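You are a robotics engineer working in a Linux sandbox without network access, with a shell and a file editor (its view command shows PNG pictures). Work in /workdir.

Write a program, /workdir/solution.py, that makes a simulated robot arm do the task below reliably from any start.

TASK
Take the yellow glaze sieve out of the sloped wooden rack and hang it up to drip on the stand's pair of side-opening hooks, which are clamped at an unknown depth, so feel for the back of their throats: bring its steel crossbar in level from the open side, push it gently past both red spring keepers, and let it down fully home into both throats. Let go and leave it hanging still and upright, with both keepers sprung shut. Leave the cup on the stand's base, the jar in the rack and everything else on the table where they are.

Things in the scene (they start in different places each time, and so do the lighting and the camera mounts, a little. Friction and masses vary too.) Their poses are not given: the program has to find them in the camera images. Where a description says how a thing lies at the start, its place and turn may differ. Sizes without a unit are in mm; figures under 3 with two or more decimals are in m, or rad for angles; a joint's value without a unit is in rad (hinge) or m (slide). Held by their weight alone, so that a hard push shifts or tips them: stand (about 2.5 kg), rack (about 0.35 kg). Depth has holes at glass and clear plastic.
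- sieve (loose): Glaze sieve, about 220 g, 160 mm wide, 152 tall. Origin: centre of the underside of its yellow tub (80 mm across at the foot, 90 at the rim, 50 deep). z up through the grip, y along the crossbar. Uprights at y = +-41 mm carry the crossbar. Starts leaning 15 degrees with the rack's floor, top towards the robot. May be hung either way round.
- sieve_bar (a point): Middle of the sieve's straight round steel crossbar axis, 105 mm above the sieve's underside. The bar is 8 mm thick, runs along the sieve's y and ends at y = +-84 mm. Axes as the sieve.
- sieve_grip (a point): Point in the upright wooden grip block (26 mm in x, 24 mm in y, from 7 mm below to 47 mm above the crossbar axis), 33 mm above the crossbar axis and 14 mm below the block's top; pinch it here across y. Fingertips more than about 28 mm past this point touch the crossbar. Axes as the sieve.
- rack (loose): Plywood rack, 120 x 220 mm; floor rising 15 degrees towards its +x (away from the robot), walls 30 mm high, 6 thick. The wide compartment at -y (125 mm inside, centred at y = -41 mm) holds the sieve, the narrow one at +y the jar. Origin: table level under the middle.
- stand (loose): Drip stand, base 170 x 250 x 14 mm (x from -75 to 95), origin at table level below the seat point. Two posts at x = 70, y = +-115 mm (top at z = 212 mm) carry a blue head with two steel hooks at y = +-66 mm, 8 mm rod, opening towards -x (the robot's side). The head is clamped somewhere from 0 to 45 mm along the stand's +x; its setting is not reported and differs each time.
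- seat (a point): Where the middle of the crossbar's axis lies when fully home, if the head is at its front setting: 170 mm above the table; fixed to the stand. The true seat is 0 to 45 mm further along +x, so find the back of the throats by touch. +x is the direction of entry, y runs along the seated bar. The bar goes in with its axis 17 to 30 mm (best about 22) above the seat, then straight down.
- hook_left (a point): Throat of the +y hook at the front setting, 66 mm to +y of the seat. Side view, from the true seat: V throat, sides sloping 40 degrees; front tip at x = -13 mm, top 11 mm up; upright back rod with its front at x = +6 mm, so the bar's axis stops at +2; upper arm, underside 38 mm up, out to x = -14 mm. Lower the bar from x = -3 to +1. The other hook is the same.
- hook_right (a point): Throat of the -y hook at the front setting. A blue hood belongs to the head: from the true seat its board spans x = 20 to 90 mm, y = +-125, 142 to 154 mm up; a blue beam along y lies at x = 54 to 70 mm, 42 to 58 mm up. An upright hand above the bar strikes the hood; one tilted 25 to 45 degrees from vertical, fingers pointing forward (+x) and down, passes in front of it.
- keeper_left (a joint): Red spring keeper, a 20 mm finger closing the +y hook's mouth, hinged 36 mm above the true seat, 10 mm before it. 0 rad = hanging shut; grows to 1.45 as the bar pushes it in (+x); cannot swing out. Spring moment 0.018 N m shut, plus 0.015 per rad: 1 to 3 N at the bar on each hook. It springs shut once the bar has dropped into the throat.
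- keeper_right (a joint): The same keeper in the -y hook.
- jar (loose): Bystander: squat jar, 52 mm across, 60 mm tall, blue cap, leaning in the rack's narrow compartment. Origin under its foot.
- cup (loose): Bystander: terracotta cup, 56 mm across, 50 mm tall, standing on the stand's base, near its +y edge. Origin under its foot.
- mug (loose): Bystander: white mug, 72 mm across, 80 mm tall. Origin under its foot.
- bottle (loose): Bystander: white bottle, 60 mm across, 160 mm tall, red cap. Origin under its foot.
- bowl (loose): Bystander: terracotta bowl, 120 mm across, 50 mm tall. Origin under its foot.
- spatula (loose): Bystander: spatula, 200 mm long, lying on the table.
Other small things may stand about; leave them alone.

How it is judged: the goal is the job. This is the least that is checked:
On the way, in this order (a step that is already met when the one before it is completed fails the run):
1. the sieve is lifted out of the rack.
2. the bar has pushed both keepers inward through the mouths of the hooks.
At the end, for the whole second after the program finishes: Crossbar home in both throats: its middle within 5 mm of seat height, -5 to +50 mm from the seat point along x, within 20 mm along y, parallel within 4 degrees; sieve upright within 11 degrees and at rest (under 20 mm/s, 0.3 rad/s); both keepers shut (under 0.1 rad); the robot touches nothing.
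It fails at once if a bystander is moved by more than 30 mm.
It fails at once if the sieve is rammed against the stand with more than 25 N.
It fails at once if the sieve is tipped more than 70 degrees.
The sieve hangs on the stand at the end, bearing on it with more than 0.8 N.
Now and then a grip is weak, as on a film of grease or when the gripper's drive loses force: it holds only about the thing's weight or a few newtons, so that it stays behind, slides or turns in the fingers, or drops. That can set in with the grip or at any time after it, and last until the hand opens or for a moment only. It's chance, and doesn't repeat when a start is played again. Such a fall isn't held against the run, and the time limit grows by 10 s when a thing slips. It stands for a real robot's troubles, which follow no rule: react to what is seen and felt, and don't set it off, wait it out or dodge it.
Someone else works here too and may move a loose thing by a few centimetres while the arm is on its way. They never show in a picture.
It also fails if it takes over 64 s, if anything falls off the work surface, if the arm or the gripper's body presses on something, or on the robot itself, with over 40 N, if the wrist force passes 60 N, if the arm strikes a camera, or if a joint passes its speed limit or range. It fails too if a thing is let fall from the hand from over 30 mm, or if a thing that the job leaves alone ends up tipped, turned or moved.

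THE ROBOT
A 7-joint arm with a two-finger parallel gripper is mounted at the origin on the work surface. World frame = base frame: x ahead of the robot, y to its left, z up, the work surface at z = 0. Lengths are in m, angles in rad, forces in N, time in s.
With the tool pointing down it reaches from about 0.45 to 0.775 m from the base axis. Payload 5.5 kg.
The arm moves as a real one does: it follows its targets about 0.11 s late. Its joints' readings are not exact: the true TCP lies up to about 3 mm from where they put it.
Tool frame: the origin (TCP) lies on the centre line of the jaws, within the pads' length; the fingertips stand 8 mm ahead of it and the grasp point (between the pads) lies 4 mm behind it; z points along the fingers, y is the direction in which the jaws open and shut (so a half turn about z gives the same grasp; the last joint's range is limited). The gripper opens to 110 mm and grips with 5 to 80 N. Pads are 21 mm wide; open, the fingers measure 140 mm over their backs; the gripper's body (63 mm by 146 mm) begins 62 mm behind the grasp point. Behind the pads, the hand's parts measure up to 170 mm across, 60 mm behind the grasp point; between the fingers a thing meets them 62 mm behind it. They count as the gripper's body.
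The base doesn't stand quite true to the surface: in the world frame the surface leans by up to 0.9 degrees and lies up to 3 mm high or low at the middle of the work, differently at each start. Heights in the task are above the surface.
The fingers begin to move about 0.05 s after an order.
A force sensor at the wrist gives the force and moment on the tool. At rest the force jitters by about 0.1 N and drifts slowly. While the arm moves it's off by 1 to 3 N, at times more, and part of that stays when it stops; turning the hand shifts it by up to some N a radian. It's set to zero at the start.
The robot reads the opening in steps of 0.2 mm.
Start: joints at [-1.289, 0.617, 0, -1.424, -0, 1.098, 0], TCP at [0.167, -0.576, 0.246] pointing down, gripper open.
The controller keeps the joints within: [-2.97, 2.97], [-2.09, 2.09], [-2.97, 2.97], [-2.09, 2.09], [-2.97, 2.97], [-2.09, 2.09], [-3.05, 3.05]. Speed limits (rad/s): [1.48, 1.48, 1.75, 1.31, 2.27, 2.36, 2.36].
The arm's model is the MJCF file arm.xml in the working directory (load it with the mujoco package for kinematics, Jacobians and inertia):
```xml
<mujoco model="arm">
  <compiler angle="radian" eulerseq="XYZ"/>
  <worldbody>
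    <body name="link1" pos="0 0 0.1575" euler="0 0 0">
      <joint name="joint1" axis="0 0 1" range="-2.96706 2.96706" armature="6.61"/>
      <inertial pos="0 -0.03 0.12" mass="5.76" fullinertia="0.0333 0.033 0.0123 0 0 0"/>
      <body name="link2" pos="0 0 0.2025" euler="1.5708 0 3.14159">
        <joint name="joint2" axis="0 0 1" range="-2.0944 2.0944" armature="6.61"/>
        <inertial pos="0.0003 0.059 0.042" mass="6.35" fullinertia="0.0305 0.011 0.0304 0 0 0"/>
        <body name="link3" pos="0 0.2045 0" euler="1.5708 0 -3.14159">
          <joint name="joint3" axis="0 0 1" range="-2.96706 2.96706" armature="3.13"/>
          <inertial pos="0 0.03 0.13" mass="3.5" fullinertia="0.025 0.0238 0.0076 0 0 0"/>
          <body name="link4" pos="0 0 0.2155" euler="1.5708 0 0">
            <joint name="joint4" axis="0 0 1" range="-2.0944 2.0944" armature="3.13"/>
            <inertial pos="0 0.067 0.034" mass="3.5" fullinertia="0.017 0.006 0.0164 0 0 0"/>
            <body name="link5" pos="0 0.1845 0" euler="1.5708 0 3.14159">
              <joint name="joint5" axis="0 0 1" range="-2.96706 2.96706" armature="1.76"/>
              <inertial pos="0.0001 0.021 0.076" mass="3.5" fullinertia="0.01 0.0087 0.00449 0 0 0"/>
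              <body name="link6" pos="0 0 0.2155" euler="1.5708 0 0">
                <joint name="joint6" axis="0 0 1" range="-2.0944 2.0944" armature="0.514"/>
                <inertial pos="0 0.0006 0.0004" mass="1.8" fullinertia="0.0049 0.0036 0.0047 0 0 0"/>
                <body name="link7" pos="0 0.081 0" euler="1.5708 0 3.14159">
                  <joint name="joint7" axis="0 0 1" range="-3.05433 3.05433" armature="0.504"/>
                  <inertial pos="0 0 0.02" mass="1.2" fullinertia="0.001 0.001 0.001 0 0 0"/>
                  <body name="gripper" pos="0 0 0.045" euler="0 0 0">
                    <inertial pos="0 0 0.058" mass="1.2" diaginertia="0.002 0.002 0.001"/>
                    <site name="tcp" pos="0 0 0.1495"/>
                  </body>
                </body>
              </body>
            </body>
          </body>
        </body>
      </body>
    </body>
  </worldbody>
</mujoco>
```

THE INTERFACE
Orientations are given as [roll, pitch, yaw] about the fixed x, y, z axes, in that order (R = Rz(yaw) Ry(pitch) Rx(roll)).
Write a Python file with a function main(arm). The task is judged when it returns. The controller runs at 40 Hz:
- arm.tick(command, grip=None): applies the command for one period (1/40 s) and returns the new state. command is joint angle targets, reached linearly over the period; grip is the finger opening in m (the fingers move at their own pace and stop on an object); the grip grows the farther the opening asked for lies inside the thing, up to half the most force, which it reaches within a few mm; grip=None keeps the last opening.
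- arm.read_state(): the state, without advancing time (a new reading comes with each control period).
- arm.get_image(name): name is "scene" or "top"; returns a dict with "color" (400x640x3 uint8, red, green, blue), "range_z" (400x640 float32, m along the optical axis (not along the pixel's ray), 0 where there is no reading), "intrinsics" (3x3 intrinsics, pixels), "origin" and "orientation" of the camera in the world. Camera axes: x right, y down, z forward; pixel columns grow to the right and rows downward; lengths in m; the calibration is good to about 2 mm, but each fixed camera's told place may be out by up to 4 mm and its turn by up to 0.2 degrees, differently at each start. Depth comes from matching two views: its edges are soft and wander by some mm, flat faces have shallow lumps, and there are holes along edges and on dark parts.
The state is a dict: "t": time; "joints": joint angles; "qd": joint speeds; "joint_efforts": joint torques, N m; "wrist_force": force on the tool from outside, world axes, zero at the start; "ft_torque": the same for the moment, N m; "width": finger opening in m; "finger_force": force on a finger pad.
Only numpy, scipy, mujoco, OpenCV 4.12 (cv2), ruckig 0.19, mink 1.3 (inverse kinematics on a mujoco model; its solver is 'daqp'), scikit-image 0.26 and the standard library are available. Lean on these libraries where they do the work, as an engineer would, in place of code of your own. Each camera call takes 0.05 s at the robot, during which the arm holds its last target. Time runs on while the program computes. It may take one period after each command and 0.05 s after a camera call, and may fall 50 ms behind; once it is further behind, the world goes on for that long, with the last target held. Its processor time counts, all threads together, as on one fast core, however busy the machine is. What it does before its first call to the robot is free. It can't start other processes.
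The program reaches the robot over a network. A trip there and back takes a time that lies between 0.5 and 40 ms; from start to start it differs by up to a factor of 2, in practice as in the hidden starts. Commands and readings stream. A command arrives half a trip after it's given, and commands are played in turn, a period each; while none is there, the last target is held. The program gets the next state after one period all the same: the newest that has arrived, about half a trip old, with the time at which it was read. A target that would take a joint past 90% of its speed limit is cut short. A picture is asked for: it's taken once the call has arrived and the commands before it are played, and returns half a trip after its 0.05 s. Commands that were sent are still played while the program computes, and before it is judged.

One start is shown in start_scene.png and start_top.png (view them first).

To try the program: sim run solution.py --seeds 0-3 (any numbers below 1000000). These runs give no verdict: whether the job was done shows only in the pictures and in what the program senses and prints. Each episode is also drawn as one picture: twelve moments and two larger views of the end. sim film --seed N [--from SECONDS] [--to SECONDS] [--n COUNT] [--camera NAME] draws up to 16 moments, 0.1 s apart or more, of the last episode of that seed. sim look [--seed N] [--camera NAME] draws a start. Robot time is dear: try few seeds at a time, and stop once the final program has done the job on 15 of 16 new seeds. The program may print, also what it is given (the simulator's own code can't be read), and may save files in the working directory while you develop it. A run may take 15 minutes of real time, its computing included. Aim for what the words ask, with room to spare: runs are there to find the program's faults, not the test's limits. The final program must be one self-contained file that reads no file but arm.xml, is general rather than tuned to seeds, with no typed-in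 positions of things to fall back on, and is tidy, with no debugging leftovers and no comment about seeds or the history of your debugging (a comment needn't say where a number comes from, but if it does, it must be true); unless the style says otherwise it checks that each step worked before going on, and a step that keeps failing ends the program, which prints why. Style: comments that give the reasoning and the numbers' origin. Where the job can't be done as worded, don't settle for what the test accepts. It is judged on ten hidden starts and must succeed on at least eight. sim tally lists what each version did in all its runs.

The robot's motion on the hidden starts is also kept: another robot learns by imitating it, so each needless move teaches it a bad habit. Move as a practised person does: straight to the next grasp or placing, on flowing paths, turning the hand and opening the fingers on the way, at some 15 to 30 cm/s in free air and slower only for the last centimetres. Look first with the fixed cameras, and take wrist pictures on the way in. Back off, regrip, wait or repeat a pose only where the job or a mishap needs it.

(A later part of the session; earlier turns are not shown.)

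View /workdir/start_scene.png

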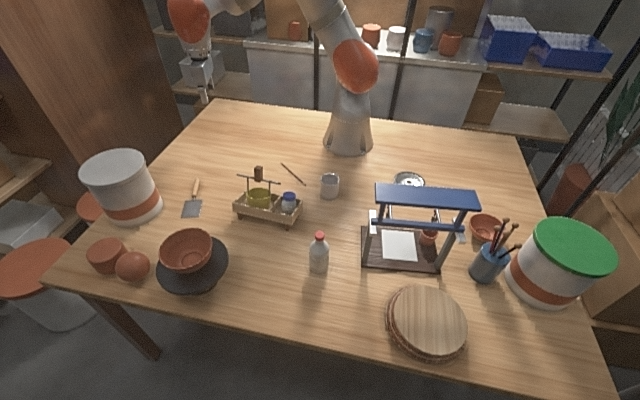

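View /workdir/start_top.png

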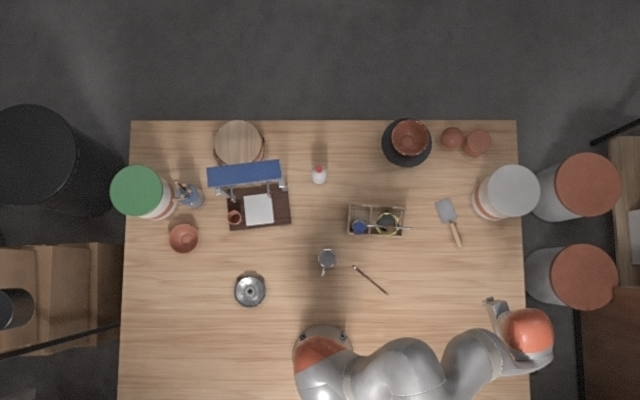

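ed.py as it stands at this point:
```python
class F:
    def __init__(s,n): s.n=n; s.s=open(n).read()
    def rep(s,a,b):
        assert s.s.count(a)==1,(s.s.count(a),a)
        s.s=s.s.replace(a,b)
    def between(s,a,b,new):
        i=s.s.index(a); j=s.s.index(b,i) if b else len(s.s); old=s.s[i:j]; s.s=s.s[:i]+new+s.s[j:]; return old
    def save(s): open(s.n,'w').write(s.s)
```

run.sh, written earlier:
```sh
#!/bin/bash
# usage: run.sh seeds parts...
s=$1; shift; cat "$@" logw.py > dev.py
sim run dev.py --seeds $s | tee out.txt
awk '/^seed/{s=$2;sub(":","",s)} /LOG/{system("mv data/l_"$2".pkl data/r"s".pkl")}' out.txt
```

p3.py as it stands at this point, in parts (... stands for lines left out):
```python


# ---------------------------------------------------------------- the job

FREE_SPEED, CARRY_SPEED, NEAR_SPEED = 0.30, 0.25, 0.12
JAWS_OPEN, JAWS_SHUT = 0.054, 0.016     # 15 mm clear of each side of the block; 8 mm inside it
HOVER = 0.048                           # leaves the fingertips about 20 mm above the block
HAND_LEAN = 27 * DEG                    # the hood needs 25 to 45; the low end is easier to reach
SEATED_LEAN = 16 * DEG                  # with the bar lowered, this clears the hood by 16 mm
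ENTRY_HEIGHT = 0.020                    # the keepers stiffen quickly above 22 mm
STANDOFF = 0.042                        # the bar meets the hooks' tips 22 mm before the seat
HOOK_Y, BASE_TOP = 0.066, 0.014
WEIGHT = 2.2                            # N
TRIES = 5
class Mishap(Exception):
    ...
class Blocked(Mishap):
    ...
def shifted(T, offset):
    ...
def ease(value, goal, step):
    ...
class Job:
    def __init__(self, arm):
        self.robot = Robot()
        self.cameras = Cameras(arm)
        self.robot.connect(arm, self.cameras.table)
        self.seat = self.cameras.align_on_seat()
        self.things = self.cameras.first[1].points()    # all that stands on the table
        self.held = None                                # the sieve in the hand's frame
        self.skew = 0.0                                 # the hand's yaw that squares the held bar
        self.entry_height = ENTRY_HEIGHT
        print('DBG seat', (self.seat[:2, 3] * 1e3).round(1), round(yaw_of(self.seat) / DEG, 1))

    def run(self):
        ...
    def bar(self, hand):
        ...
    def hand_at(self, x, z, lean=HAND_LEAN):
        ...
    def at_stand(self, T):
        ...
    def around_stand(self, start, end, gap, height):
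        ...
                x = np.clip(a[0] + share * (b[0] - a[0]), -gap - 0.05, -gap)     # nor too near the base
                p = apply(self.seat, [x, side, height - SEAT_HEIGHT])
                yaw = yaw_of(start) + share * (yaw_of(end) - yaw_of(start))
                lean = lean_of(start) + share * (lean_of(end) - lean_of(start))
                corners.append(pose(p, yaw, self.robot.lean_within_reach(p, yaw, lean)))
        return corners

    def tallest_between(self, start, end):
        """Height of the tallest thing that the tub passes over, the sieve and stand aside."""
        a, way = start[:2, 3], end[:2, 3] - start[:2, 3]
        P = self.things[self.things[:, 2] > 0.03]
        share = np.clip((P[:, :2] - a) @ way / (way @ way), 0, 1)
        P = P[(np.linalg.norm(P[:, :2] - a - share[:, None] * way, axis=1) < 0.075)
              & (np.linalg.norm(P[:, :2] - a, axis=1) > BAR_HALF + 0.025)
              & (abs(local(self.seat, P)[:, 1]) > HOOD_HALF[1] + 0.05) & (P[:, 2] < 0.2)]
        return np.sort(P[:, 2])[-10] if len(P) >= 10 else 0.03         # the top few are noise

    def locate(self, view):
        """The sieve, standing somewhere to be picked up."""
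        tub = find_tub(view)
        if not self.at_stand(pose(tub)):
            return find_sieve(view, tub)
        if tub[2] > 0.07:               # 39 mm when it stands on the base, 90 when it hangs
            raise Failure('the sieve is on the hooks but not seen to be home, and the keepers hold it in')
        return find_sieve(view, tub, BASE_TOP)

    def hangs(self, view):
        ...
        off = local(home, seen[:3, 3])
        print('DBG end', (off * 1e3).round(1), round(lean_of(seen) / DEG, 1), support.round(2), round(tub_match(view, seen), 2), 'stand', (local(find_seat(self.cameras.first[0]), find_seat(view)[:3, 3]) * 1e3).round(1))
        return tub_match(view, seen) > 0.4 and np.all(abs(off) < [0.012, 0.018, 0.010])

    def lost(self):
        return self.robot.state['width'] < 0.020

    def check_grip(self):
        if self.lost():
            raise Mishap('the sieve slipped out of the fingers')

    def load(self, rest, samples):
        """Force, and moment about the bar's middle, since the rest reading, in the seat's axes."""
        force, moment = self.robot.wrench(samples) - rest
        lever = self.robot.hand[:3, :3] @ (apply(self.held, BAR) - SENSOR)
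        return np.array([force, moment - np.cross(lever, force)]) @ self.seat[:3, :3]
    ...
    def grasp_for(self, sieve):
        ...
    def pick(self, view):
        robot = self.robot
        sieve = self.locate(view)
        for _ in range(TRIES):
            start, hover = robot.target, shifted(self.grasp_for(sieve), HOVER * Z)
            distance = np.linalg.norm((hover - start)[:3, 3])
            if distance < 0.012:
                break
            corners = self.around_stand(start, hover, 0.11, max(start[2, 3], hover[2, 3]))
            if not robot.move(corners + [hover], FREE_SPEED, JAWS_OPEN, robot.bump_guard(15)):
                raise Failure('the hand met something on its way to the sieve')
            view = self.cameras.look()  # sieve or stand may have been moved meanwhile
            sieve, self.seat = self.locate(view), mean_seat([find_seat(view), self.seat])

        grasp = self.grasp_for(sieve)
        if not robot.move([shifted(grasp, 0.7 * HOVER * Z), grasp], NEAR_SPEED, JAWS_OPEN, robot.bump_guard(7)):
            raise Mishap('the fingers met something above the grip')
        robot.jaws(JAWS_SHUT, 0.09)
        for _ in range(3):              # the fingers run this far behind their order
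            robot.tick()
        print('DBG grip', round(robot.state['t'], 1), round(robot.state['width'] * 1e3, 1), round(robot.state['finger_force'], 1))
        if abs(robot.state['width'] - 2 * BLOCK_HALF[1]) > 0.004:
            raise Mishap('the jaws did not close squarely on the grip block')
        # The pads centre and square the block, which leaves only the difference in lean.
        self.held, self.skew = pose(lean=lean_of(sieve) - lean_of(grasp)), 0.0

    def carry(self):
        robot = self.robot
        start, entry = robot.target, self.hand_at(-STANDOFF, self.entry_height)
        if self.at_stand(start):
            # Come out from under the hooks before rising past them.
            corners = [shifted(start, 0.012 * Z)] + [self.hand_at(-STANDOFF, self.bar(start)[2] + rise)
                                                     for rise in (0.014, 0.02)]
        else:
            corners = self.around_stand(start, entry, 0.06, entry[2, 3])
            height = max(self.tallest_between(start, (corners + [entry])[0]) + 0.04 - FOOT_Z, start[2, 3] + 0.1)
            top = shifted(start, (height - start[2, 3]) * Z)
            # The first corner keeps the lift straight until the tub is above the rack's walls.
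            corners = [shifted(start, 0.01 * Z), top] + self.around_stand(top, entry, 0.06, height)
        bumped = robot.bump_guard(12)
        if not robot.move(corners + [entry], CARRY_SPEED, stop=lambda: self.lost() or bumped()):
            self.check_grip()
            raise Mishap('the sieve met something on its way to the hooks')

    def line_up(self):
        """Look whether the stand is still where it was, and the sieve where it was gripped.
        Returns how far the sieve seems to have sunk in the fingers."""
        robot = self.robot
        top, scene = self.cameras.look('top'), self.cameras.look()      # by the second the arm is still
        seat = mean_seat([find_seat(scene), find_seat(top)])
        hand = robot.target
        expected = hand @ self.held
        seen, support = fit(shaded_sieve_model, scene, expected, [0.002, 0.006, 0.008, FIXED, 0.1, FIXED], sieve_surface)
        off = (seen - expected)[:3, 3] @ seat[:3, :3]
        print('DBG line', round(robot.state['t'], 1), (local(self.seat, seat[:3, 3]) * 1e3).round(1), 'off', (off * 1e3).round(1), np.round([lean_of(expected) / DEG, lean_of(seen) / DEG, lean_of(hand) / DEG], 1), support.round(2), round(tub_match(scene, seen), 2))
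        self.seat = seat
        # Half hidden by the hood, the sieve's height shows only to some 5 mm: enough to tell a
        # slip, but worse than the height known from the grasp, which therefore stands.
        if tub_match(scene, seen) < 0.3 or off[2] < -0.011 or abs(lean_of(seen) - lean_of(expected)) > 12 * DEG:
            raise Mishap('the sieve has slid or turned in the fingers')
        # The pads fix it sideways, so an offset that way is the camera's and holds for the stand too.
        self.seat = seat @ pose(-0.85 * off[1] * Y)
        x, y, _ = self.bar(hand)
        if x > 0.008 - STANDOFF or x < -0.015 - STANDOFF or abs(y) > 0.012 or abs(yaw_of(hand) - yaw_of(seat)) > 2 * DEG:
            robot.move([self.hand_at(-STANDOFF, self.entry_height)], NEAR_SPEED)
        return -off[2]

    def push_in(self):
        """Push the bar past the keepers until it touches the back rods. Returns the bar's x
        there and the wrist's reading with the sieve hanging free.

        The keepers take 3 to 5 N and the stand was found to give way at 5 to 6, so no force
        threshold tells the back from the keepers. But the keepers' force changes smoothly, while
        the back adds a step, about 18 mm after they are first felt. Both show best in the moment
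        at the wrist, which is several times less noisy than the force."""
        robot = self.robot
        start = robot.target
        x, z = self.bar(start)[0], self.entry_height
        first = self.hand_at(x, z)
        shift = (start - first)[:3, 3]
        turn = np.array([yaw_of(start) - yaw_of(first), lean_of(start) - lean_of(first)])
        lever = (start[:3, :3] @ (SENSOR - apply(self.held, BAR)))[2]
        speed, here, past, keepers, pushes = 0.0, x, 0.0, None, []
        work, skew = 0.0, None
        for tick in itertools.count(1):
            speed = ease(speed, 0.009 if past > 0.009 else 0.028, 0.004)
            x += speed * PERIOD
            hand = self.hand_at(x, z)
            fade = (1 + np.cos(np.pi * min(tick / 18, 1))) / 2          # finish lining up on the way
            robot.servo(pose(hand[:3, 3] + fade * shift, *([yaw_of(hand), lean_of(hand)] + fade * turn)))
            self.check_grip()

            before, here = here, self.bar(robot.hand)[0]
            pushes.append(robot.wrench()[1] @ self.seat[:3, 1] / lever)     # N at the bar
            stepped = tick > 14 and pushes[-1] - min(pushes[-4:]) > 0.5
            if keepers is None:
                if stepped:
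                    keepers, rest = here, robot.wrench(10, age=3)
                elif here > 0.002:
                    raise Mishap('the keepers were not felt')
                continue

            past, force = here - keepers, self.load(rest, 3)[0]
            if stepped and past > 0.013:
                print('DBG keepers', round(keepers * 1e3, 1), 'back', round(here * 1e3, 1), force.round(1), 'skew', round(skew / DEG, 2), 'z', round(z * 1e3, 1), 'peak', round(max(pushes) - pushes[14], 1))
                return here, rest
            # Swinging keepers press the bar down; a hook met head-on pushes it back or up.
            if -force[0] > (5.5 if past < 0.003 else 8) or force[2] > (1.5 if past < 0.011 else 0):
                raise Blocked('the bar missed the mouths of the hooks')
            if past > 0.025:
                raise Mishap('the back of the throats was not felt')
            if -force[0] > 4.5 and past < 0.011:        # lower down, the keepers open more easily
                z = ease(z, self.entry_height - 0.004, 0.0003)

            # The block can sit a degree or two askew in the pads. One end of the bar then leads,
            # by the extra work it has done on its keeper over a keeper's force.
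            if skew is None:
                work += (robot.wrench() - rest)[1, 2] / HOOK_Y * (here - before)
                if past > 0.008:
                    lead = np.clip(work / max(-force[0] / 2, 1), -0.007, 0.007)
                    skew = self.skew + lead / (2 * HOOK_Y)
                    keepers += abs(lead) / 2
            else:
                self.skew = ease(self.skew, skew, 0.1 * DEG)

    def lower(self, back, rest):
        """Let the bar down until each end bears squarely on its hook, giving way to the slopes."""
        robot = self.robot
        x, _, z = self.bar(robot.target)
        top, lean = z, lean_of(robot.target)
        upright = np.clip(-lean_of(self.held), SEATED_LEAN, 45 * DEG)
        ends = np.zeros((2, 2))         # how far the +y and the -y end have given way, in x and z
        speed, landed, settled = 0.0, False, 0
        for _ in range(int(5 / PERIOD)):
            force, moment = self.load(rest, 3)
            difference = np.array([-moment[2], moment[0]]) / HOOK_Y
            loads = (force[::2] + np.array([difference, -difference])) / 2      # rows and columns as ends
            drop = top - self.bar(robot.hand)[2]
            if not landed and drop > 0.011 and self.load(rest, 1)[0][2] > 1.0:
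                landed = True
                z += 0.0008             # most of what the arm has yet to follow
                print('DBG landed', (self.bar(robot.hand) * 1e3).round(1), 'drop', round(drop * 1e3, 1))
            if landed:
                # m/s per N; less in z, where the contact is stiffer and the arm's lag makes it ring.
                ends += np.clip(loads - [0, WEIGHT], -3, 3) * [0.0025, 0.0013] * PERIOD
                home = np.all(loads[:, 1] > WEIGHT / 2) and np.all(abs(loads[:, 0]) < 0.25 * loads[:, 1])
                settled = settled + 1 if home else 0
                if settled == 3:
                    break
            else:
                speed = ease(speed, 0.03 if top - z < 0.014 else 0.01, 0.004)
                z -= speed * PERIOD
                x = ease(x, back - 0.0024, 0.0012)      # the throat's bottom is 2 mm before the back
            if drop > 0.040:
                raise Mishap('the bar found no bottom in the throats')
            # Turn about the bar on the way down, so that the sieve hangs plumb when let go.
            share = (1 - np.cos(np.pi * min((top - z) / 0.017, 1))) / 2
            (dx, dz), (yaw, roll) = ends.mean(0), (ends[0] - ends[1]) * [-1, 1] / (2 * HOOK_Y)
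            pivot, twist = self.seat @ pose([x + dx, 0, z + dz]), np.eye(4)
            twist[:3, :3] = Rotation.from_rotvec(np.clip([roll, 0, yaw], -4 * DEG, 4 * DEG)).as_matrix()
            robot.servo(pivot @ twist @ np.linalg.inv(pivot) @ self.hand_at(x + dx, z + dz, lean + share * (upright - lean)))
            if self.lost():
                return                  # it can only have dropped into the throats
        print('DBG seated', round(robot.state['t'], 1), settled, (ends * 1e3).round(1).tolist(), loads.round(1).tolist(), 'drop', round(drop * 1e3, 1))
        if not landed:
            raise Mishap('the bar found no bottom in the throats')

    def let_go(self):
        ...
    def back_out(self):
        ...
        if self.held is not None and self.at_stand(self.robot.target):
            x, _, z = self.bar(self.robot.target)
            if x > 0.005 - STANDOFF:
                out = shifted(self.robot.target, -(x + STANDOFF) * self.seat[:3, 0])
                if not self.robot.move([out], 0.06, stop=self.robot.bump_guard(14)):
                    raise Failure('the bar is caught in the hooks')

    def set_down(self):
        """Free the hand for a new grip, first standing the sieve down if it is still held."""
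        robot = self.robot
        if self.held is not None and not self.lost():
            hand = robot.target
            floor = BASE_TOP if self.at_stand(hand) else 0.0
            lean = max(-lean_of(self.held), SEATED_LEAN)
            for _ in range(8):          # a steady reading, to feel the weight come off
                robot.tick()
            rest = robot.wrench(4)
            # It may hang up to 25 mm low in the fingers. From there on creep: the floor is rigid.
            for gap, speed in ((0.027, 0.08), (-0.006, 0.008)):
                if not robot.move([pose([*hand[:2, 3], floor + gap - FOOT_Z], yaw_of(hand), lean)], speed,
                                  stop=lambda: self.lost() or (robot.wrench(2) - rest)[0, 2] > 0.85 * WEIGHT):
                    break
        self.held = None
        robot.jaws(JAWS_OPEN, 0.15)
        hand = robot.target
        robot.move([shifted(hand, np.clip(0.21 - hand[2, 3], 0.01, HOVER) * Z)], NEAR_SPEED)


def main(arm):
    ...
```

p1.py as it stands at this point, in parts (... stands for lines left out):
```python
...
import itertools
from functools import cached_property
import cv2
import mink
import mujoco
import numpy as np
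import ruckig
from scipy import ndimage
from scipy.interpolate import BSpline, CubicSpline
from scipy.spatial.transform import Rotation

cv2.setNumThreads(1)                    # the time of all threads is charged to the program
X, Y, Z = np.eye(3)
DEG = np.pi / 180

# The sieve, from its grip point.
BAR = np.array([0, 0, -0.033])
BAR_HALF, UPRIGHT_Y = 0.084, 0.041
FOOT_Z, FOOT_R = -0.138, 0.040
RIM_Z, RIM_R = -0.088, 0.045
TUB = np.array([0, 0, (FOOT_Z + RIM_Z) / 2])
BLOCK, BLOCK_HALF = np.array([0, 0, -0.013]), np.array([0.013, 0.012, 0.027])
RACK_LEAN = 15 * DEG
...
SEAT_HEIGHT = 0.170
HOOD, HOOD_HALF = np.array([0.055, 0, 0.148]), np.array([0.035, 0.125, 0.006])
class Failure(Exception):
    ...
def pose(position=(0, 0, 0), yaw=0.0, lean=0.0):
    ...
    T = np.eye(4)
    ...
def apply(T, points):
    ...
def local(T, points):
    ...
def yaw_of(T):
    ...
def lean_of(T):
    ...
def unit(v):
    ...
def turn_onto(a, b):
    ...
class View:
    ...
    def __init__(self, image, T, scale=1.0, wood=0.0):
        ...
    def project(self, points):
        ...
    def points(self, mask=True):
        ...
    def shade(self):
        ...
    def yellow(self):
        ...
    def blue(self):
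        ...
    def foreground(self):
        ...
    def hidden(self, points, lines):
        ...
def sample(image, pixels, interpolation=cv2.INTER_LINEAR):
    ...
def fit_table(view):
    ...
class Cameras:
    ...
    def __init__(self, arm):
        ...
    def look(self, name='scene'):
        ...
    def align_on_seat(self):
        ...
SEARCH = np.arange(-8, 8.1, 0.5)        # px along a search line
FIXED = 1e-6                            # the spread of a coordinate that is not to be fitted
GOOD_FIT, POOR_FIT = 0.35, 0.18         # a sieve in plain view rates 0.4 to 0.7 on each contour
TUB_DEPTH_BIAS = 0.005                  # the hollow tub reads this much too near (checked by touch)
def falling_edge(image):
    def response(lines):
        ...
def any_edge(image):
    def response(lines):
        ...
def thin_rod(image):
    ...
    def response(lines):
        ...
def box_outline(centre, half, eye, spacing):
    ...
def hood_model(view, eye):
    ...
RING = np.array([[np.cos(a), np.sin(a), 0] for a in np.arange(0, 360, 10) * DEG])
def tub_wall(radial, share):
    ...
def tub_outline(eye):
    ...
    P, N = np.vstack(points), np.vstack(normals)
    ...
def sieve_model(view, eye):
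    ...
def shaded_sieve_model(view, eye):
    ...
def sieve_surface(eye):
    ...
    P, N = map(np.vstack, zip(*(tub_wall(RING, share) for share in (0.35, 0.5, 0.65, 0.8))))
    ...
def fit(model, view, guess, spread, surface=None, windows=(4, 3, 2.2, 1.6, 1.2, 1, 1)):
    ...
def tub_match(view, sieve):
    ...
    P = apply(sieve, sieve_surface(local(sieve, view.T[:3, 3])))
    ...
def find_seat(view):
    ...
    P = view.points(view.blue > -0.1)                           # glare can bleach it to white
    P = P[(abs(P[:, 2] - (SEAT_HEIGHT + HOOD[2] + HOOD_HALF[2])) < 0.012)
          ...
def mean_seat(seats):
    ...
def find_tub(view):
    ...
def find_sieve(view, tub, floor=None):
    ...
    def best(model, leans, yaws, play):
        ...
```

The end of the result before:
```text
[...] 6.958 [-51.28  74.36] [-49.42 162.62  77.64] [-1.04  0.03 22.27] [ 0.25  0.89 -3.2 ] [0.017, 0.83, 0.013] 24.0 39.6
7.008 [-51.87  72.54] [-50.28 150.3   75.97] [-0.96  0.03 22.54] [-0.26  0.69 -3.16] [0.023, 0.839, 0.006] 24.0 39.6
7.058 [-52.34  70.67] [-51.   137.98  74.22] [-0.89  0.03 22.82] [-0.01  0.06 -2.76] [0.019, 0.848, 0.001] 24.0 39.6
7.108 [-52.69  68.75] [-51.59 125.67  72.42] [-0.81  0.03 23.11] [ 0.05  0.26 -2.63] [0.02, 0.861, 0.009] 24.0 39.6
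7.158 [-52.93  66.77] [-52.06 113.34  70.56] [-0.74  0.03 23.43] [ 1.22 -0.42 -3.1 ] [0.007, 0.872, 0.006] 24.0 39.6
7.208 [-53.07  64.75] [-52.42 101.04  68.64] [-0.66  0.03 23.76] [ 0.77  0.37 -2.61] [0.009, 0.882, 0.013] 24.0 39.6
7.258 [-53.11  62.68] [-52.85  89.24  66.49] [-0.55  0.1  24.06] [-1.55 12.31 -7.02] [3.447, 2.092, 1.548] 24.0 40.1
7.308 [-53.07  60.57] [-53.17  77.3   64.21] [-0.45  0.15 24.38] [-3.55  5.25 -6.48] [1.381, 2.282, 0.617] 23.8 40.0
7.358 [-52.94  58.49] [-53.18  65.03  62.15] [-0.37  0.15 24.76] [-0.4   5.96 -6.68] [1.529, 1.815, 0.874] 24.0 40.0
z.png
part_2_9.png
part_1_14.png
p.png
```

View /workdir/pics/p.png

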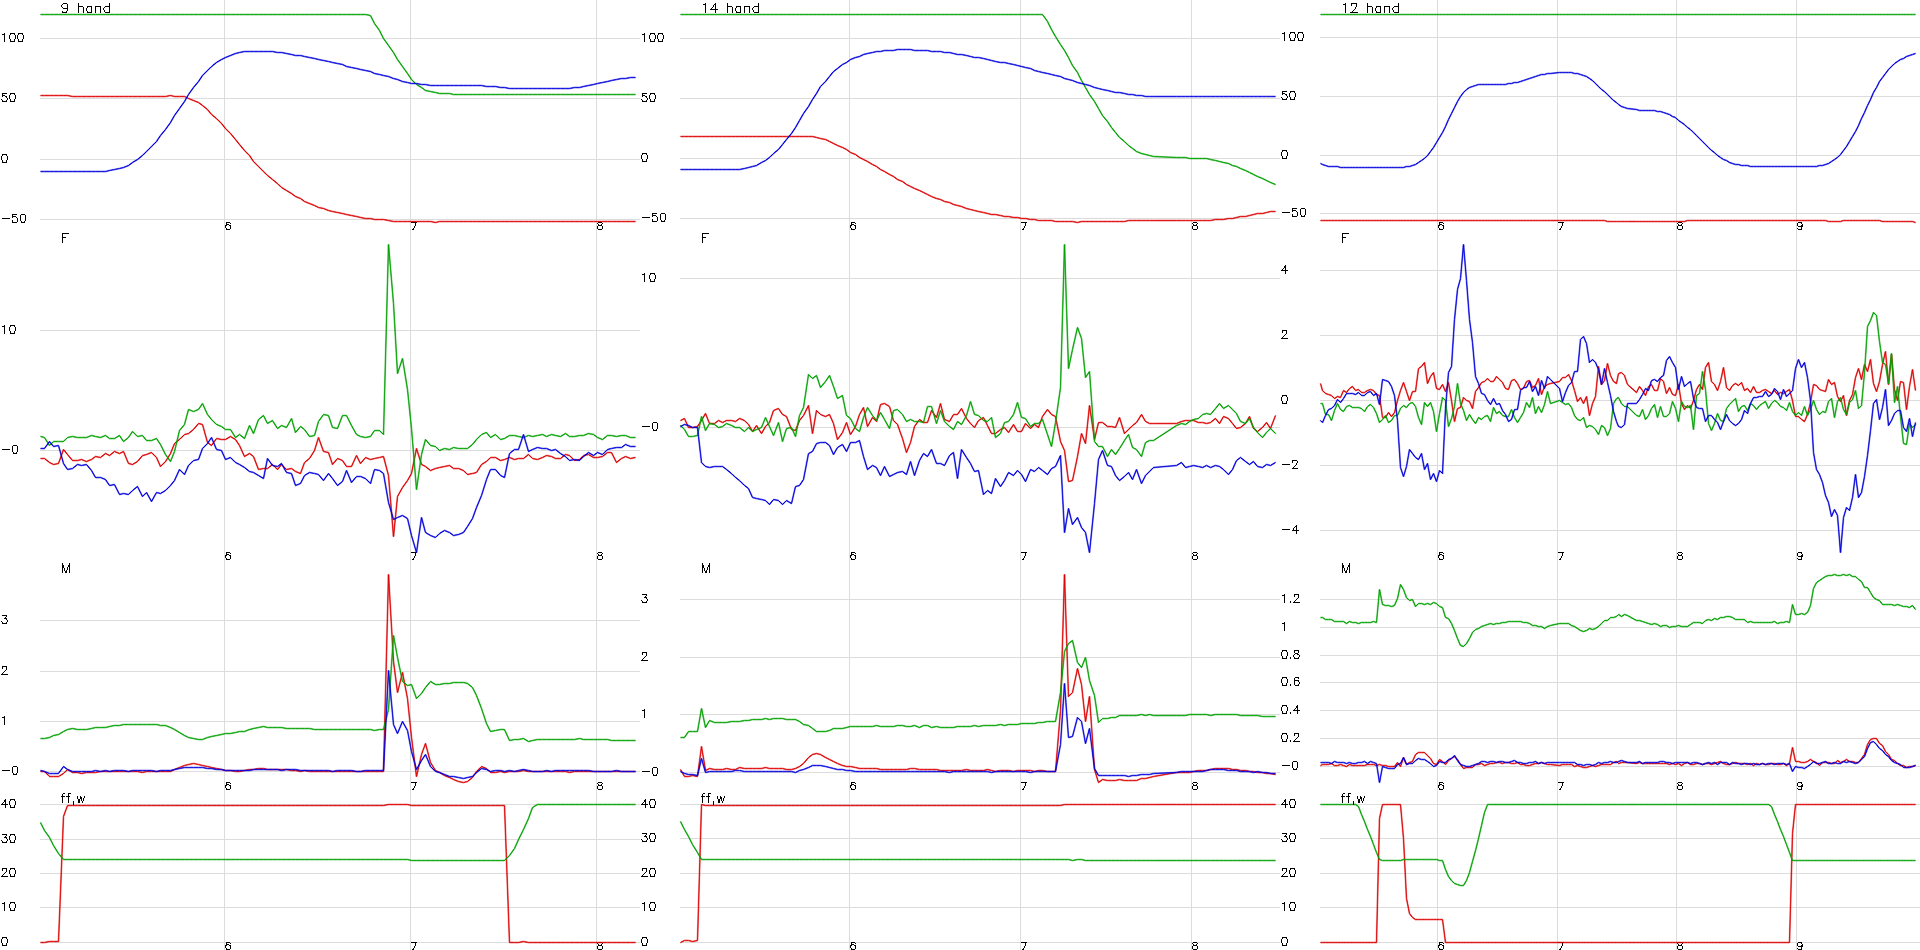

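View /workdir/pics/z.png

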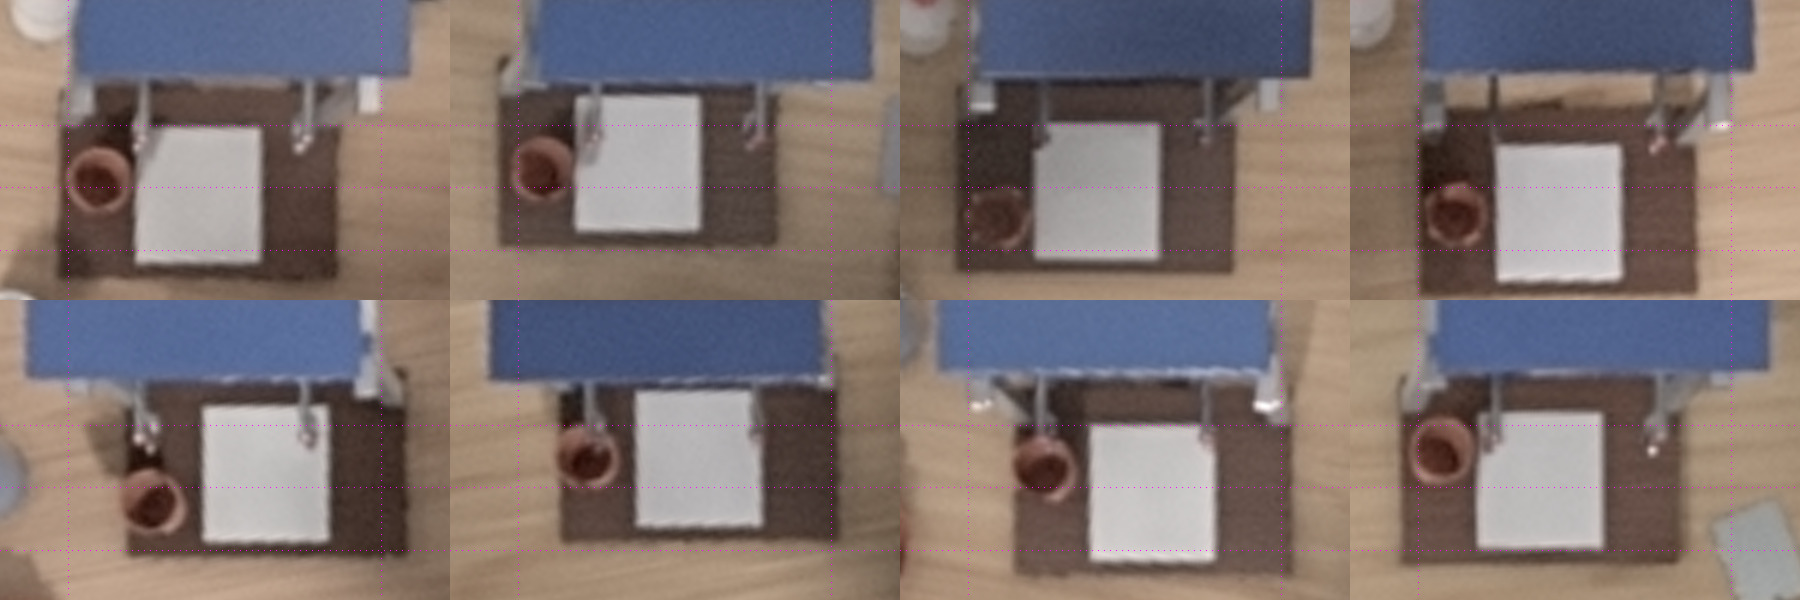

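```bash
cd /workdir; python - <<'E'
from ed import F
f=F('p3.py')
f.rep("HAND_LEAN = 27 * DEG","HAND_LEAN = 26 * DEG")
f.between("    def carry(self):","    def line_up(self):",'''    def porch(self):
        """The corner by which the sieve, hanging plumb, turns in between the hooks. Coming from
        the side any closer, the tub's rim would clip the near hook."""
        return self.hand_at(-0.095, self.entry_height + 0.018, -lean_of(self.held))

    def carry(self):
        robot = self.robot
        start, entry = robot.target, self.hand_at(-STANDOFF, self.entry_height)
        if self.at_stand(start):
            # Come out from under the hooks before rising past them.
            corners = [shifted(start, 0.012 * Z)]
            corners += [self.hand_at(-STANDOFF, self.bar(start)[2] + rise) for rise in (0.014, 0.02)]
        else:
            porch = self.porch()
            way = [start, *self.around_stand(start, porch, 0.06, porch[2, 3]), porch]
            height = max(self.tallest_along(way) + 0.035 - FOOT_Z, start[2, 3] + 0.1)
            top = shifted(start, (height - start[2, 3]) * Z)
            plumb = pose(top[:3, 3], yaw_of(top), -lean_of(self.held))
            # The first corner keeps the lift straight until the tub is above the rack's walls.
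            corners = [shifted(start, 0.01 * Z), top, *self.around_stand(plumb, porch, 0.06, height), porch]

        def weak_at_lift():
            return self.weak() and np.linalg.norm((robot.target - start)[:2, 3]) < 0.005

        # If the grip weakens later on, the stand's base is the next clear place to put it down.
        bumped = robot.bump_guard(10)
        if robot.move(corners + [entry], CARRY_SPEED, stop=lambda: self.lost() or weak_at_lift() or bumped()):
            return
        if self.weak():
            self.put_back(start)
            raise Mishap('the grip gave way')
        # A knock, or a weakness that has passed: go on with care, from further off the stand.
        here = robot.target
        clear = shifted(here, max(entry[2, 3] + 0.03 - here[2, 3], 0) * Z)
        if self.at_stand(here):
            clear = shifted(clear, -0.04 * self.seat[:3, 0])
        robot.move([clear], NEAR_SPEED)
        self.seat = mean_seat([find_seat(self.cameras.look()), self.seat])
        porch = self.porch()
        corners = [*self.around_stand(clear, porch, 0.06, clear[2, 3]), porch]
        if not robot.move(corners + [self.hand_at(-STANDOFF, self.entry_height)], 0.15, stop=robot.bump_guard(10)):
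            raise Failure('the way to the hooks is blocked')

''')
f.between("    def tallest_between","    def locate(",'''    def tallest_along(self, way):
        """Height of the tallest thing that the tub passes over, the sieve and stand aside."""
        P = self.things[(self.things[:, 2] > 0.03) & (self.things[:, 2] < 0.2)]
        P = P[(np.linalg.norm(P[:, :2] - way[0][:2, 3], axis=1) > BAR_HALF + 0.025)
              & (np.linalg.norm(P[:, :2] - self.first_tub[:2], axis=1) > BAR_HALF + 0.025)]
        x, y, _ = local(self.seat, P).T
        P = P[(x < -0.05) | (abs(y) > HOOD_HALF[1] + 0.05)]
        track = np.vstack([np.linspace(a[:2, 3], b[:2, 3], 20) for a, b in zip(way, way[1:])])
        heights = np.sort(P[cdist(P[:, :2], track).min(1) < RIM_R + 0.03, 2])
        return heights[-20] if len(heights) >= 20 else 0.03         # the top few are stray points

''')
f.rep("        self.held = None                                # the sieve","        self.first_tub = find_tub(self.cameras.first[0])\n        self.held = None                                # the sieve")
f.rep('''    def check_grip(self):
        if self.lost():
            raise Mishap('the sieve slipped out of the fingers')
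''','''    def weak(self):
        return self.lost() or self.robot.state['finger_force'] < 20     # a sound grip reads 40 N

    def check_grip(self):
        if self.weak():
            raise Mishap('the grip gave way')
''')
f.rep("        # The pads centre and square","        self.check_grip()\n        # The pads centre and square")
f.rep("        self.seat = seat\n        # Half","        self.seat = seat\n        # Half")
f.between("        if tub_match(scene, seen) < 0.3 or","        return -off[2]",'''        slipped = (tub_match(scene, seen) < 0.3 or off[2] < -0.011
                   or abs(lean_of(seen) - lean_of(expected)) > 12 * DEG)
        if not slipped:
            # The pads fix it sideways, so an offset that way is the camera's own error, and most
            # of it holds for the stand too.
            self.seat = seat @ pose(-0.85 * off[1] * Y)
        x, y, _ = self.bar(hand)
        if not -0.015 < x + STANDOFF < 0.008 or abs(y) > 0.012 or abs(yaw_of(hand) - yaw_of(seat)) > 3 * DEG:
            robot.move([self.porch()] * int(abs(y) > 0.03) + [self.hand_at(-STANDOFF, self.entry_height)], NEAR_SPEED)
        if slipped:
            raise Mishap('the sieve has slid or turned in the fingers')
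''')
f.rep('''            if not landed and drop > 0.011 and self.load(rest, 1)[0][2] > 1.0:
                landed = True
''','''            if landed and force[2] < 0.2:               # it was only a keeper snapping shut
                landed = self.load(rest, 1)[0][2] > 0.5
            elif not landed and drop > 0.012 and self.load(rest, 1)[0][2] > 1.0:
                landed, speed = True, 0.0
''')
f.between("    def set_down(self):","\n\ndef main",'''    def put_back(self, goal):
        """Lower the sieve until its weight comes off the hand, at about the given hand pose."""
        robot = self.robot
        if not self.lost():
            # It may hang up to 25 mm low in the fingers. From there on creep: the floor is rigid.
            if robot.target[2, 3] > goal[2, 3] + 0.03:
                robot.move([shifted(goal, 0.027 * Z)], NEAR_SPEED, stop=self.lost)
            for _ in range(8):          # a steady reading to compare with
                robot.tick()
            rest = robot.wrench(3)
            robot.move([shifted(goal, -0.004 * Z)], 0.01,
                       stop=lambda: self.lost() or (robot.wrench(2) - rest)[0, 2] > 0.8 * WEIGHT)
        self.held = None

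    def set_down(self):
        """Free the hand for a new grip, standing the sieve on the stand's base if it is still held."""
        robot = self.robot
        if self.held is not None:
            hand = robot.target
            self.put_back(pose([*hand[:2, 3], BASE_TOP - FOOT_Z], yaw_of(hand), max(-lean_of(self.held), 20 * DEG)))
        robot.jaws(JAWS_OPEN, 0.15)
        hand = robot.target
        robot.move([shifted(hand, np.clip(0.21 - hand[2, 3], 0.001, HOVER) * Z)], NEAR_SPEED)
''')
f.save()
f=F('p1.py');f.rep("from scipy.spatial.transform","from scipy.spatial.distance import cdist\nfrom scipy.spatial.transform");f.save()
E
cat > sh.sh <<'E'
grep -v -E "drawn|LOG|printed|DBG seat |DBG grip|landed"
E
bash run.sh 7,9,10,11,12,14 p1.py p2.py p3.py | bash sh.sh; python pl.py 9:4:14 11:3:13 12:5:18
```

View /workdir/pics/p.png

```text
seed 7: ran (14.26 s, 0.12 s of it while the program computed)
  peaks (forces smoothed over 0.04 s; joint_speed as a share of its limit): {'wrist_N': 5.89, 'joint_speed': 0.45}
    DBG sieve [583.5 224.5 159.9] [ 7.5 15.3  0.2] [0.63 0.52 0.61]
    DBG sieve [583.  224.1 159.6] [ 6.8 15.2  0.1] [0.59 0.51 0.56]
    DBG line 7.9 [ 0.3 -0.2  0. ] off [-1.1 -0.2  0.7] [12.5 12.3 26. ] [0.28 0.02 0.13 0.31] 0.86
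    DBG keepers -14.1 back 3.9 [-2.9  0.  -2.9] skew -2.09 z 20.0 peak 4.4
    DBG seated 11.8 3 [[-0.5, -0.1], [-0.1, -0.3]] [[0.3, 2.0], [-0.2, 1.8]] drop 21.0
    DBG end [-1.4  1.5  4.3] 0.1 [0.41 0.22 0.06 0.32] 0.92 stand [-0.5  0.  -0. ]
    The sieve hangs in both throats.
seed 9: ran (14.37 s, 0.11 s of it while the program computed)
  peaks (forces smoothed over 0.04 s; joint_speed as a share of its limit): {'wrist_N': 5.94, 'joint_speed': 0.44}
    DBG sieve [601.5 144.4 159.5] [ 7.7 15.1 -0. ] [0.54 0.53 0.52]
    DBG sieve [601.4 144.6 159.9] [ 7.1 15.1 -0. ] [0.55 0.57 0.54]
    DBG line 7.7 [0.4 0.1 0. ] off [-0.8  2.9  3.2] [13.9 12.8 26. ] [0.31 0.1  0.14 0.29] 0.92
    DBG keepers -14.6 back 3.9 [-3.4 -0.3 -2.7] skew 0.55 z 20.0 peak 5.1
    DBG seated 12.0 3 [[-0.6, -0.3], [0.4, -0.8]] [[-0.1, 2.5], [-0.1, 2.9]] drop 22.9
    DBG end [ 0.8  1.6 -0.5] -0.8 [0.43 0.27 0.02 0.38] 0.91 stand [ 0.4 -0.4 -0. ]
    The sieve hangs in both throats.
seed 10: ran (14.03 s, 0.12 s of it while the program computed)
  peaks (forces smoothed over 0.04 s; joint_speed as a share of its limit): {'wrist_N': 6.73, 'joint_speed': 0.59}
    DBG sieve [484.1 148.3 162.5] [-16.9  15.2   0.1] [0.39 0.42 0.54]
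    DBG sieve [482.5 148.  162.7] [-16.5  15.1   0. ] [0.43 0.37 0.46]
    DBG line 7.7 [1.  0.2 0. ] off [-1.   2.  -1.3] [16.8 16.7 26. ] [0.23 0.08 0.1  0.28] 0.83
    DBG keepers -14.3 back 3.8 [-2.2  0.1 -2.6] skew 0.12 z 20.0 peak 4.3
    DBG seated 11.6 3 [[-0.2, -1.6], [0.5, -0.6]] [[-0.3, 2.6], [0.2, 1.7]] drop 18.3
    DBG end [-1.6  1.2  3. ] -0.6 [0.43 0.22 0.03 0.32] 0.93 stand [-0.3 -0.1  0. ]
    The sieve hangs in both throats.
seed 11: ran (13.64 s, 0.13 s of it while the program computed)
  peaks (forces smoothed over 0.04 s; joint_speed as a share of its limit): {'wrist_N': 6.24, 'joint_speed': 0.6}
    DBG sieve [ 495.5 -204.7  161.1] [ 0.6 15.1  0. ] [0.53 0.59 0.39]
    DBG sieve [ 495.1 -204.4  160.5] [ 1.2 15.  -0. ] [0.5  0.63 0.38]
    DBG line 6.9 [ 1.6 -0.1  0. ] off [-0.6 -6.2 -1.9] [13.2 11.4 26. ] [0.43 0.2  0.22 0.38] 0.94
    DBG keepers -17.4 back 0.6 [-2.8 -0.4 -2.6] skew 2.77 z 20.0 peak 4.4
    DBG seated 11.2 3 [[1.1, -0.7], [0.4, -2.3]] [[0.3, 2.2], [-0.4, 2.4]] drop 20.4
    DBG end [-0.5  0.5  3.4] -0.4 [0.63 0.3  0.   0.42] 0.94 stand [ 0.4 -0.1 -0. ]
    The sieve hangs in both throats.
seed 12: ran (15.15 s, 0.09 s of it while the program computed)
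  peaks (forces smoothed over 0.04 s; joint_speed as a share of its limit): {'wrist_N': 5.64, 'joint_speed': 0.61}
    DBG sieve [536.9 227.  160. ] [-7.1 15.1 -0.1] [0.65 0.54 0.51]
    DBG sieve [536.6 227.1 159.7] [-7.3 15.1 -0.1] [0.65 0.58 0.52]
    DBG line 8.6 [-0.2  0.1  0. ] off [-0.1  1.8  1.8] [ 0.  -1.9 26. ] [0.16 0.02 0.06 0.13] 0.85
    DBG keepers -13.7 back 4.0 [-3.3 -0.2 -2.5] skew -0.74 z 20.0 peak 4.6
    DBG seated 12.8 3 [[-0.3, -0.9], [0.2, -0.5]] [[0.0, 2.4], [0.1, 2.0]] drop 22.1
    DBG end [-0.9 -0.4  2.1] 0.3 [0.42 0.14 0.02 0.25] 0.89 stand [ 0.1  0.3 -0. ]
    The sieve hangs in both throats.
seed 14: ran (14.6 s, 0.09 s of it while the program computed)
  peaks (forces smoothed over 0.04 s; joint_speed as a share of its limit): {'wrist_N': 6.53, 'joint_speed': 0.47}
    DBG sieve [519.9 152.  159.7] [ 5.6 15.1  0. ] [0.39 0.51 0.54]
    DBG sieve [520.7 152.  160.5] [ 5.7 15.2  0. ] [0.41 0.54 0.54]
    DBG line 8.0 [-0.6 -0.3  0. ] off [-0.3  5.8  1.6] [17.7 13.8 26. ] [0.23 0.18 0.34 0.24] 0.91
    DBG keepers -12.8 back 5.6 [-2.8 -0.2 -2.7] skew 1.2 z 20.0 peak 4.6
    DBG seated 12.2 3 [[-0.1, -0.4], [0.1, -0.5]] [[0.0, 2.1], [0.0, 2.3]] drop 21.9
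    DBG end [0.3 1.6 0.3] -1.7 [0.3  0.25 0.02 0.32] 0.87 stand [ 0.1 -0.4 -0. ]
    The sieve hangs in both throats.
6 run
```

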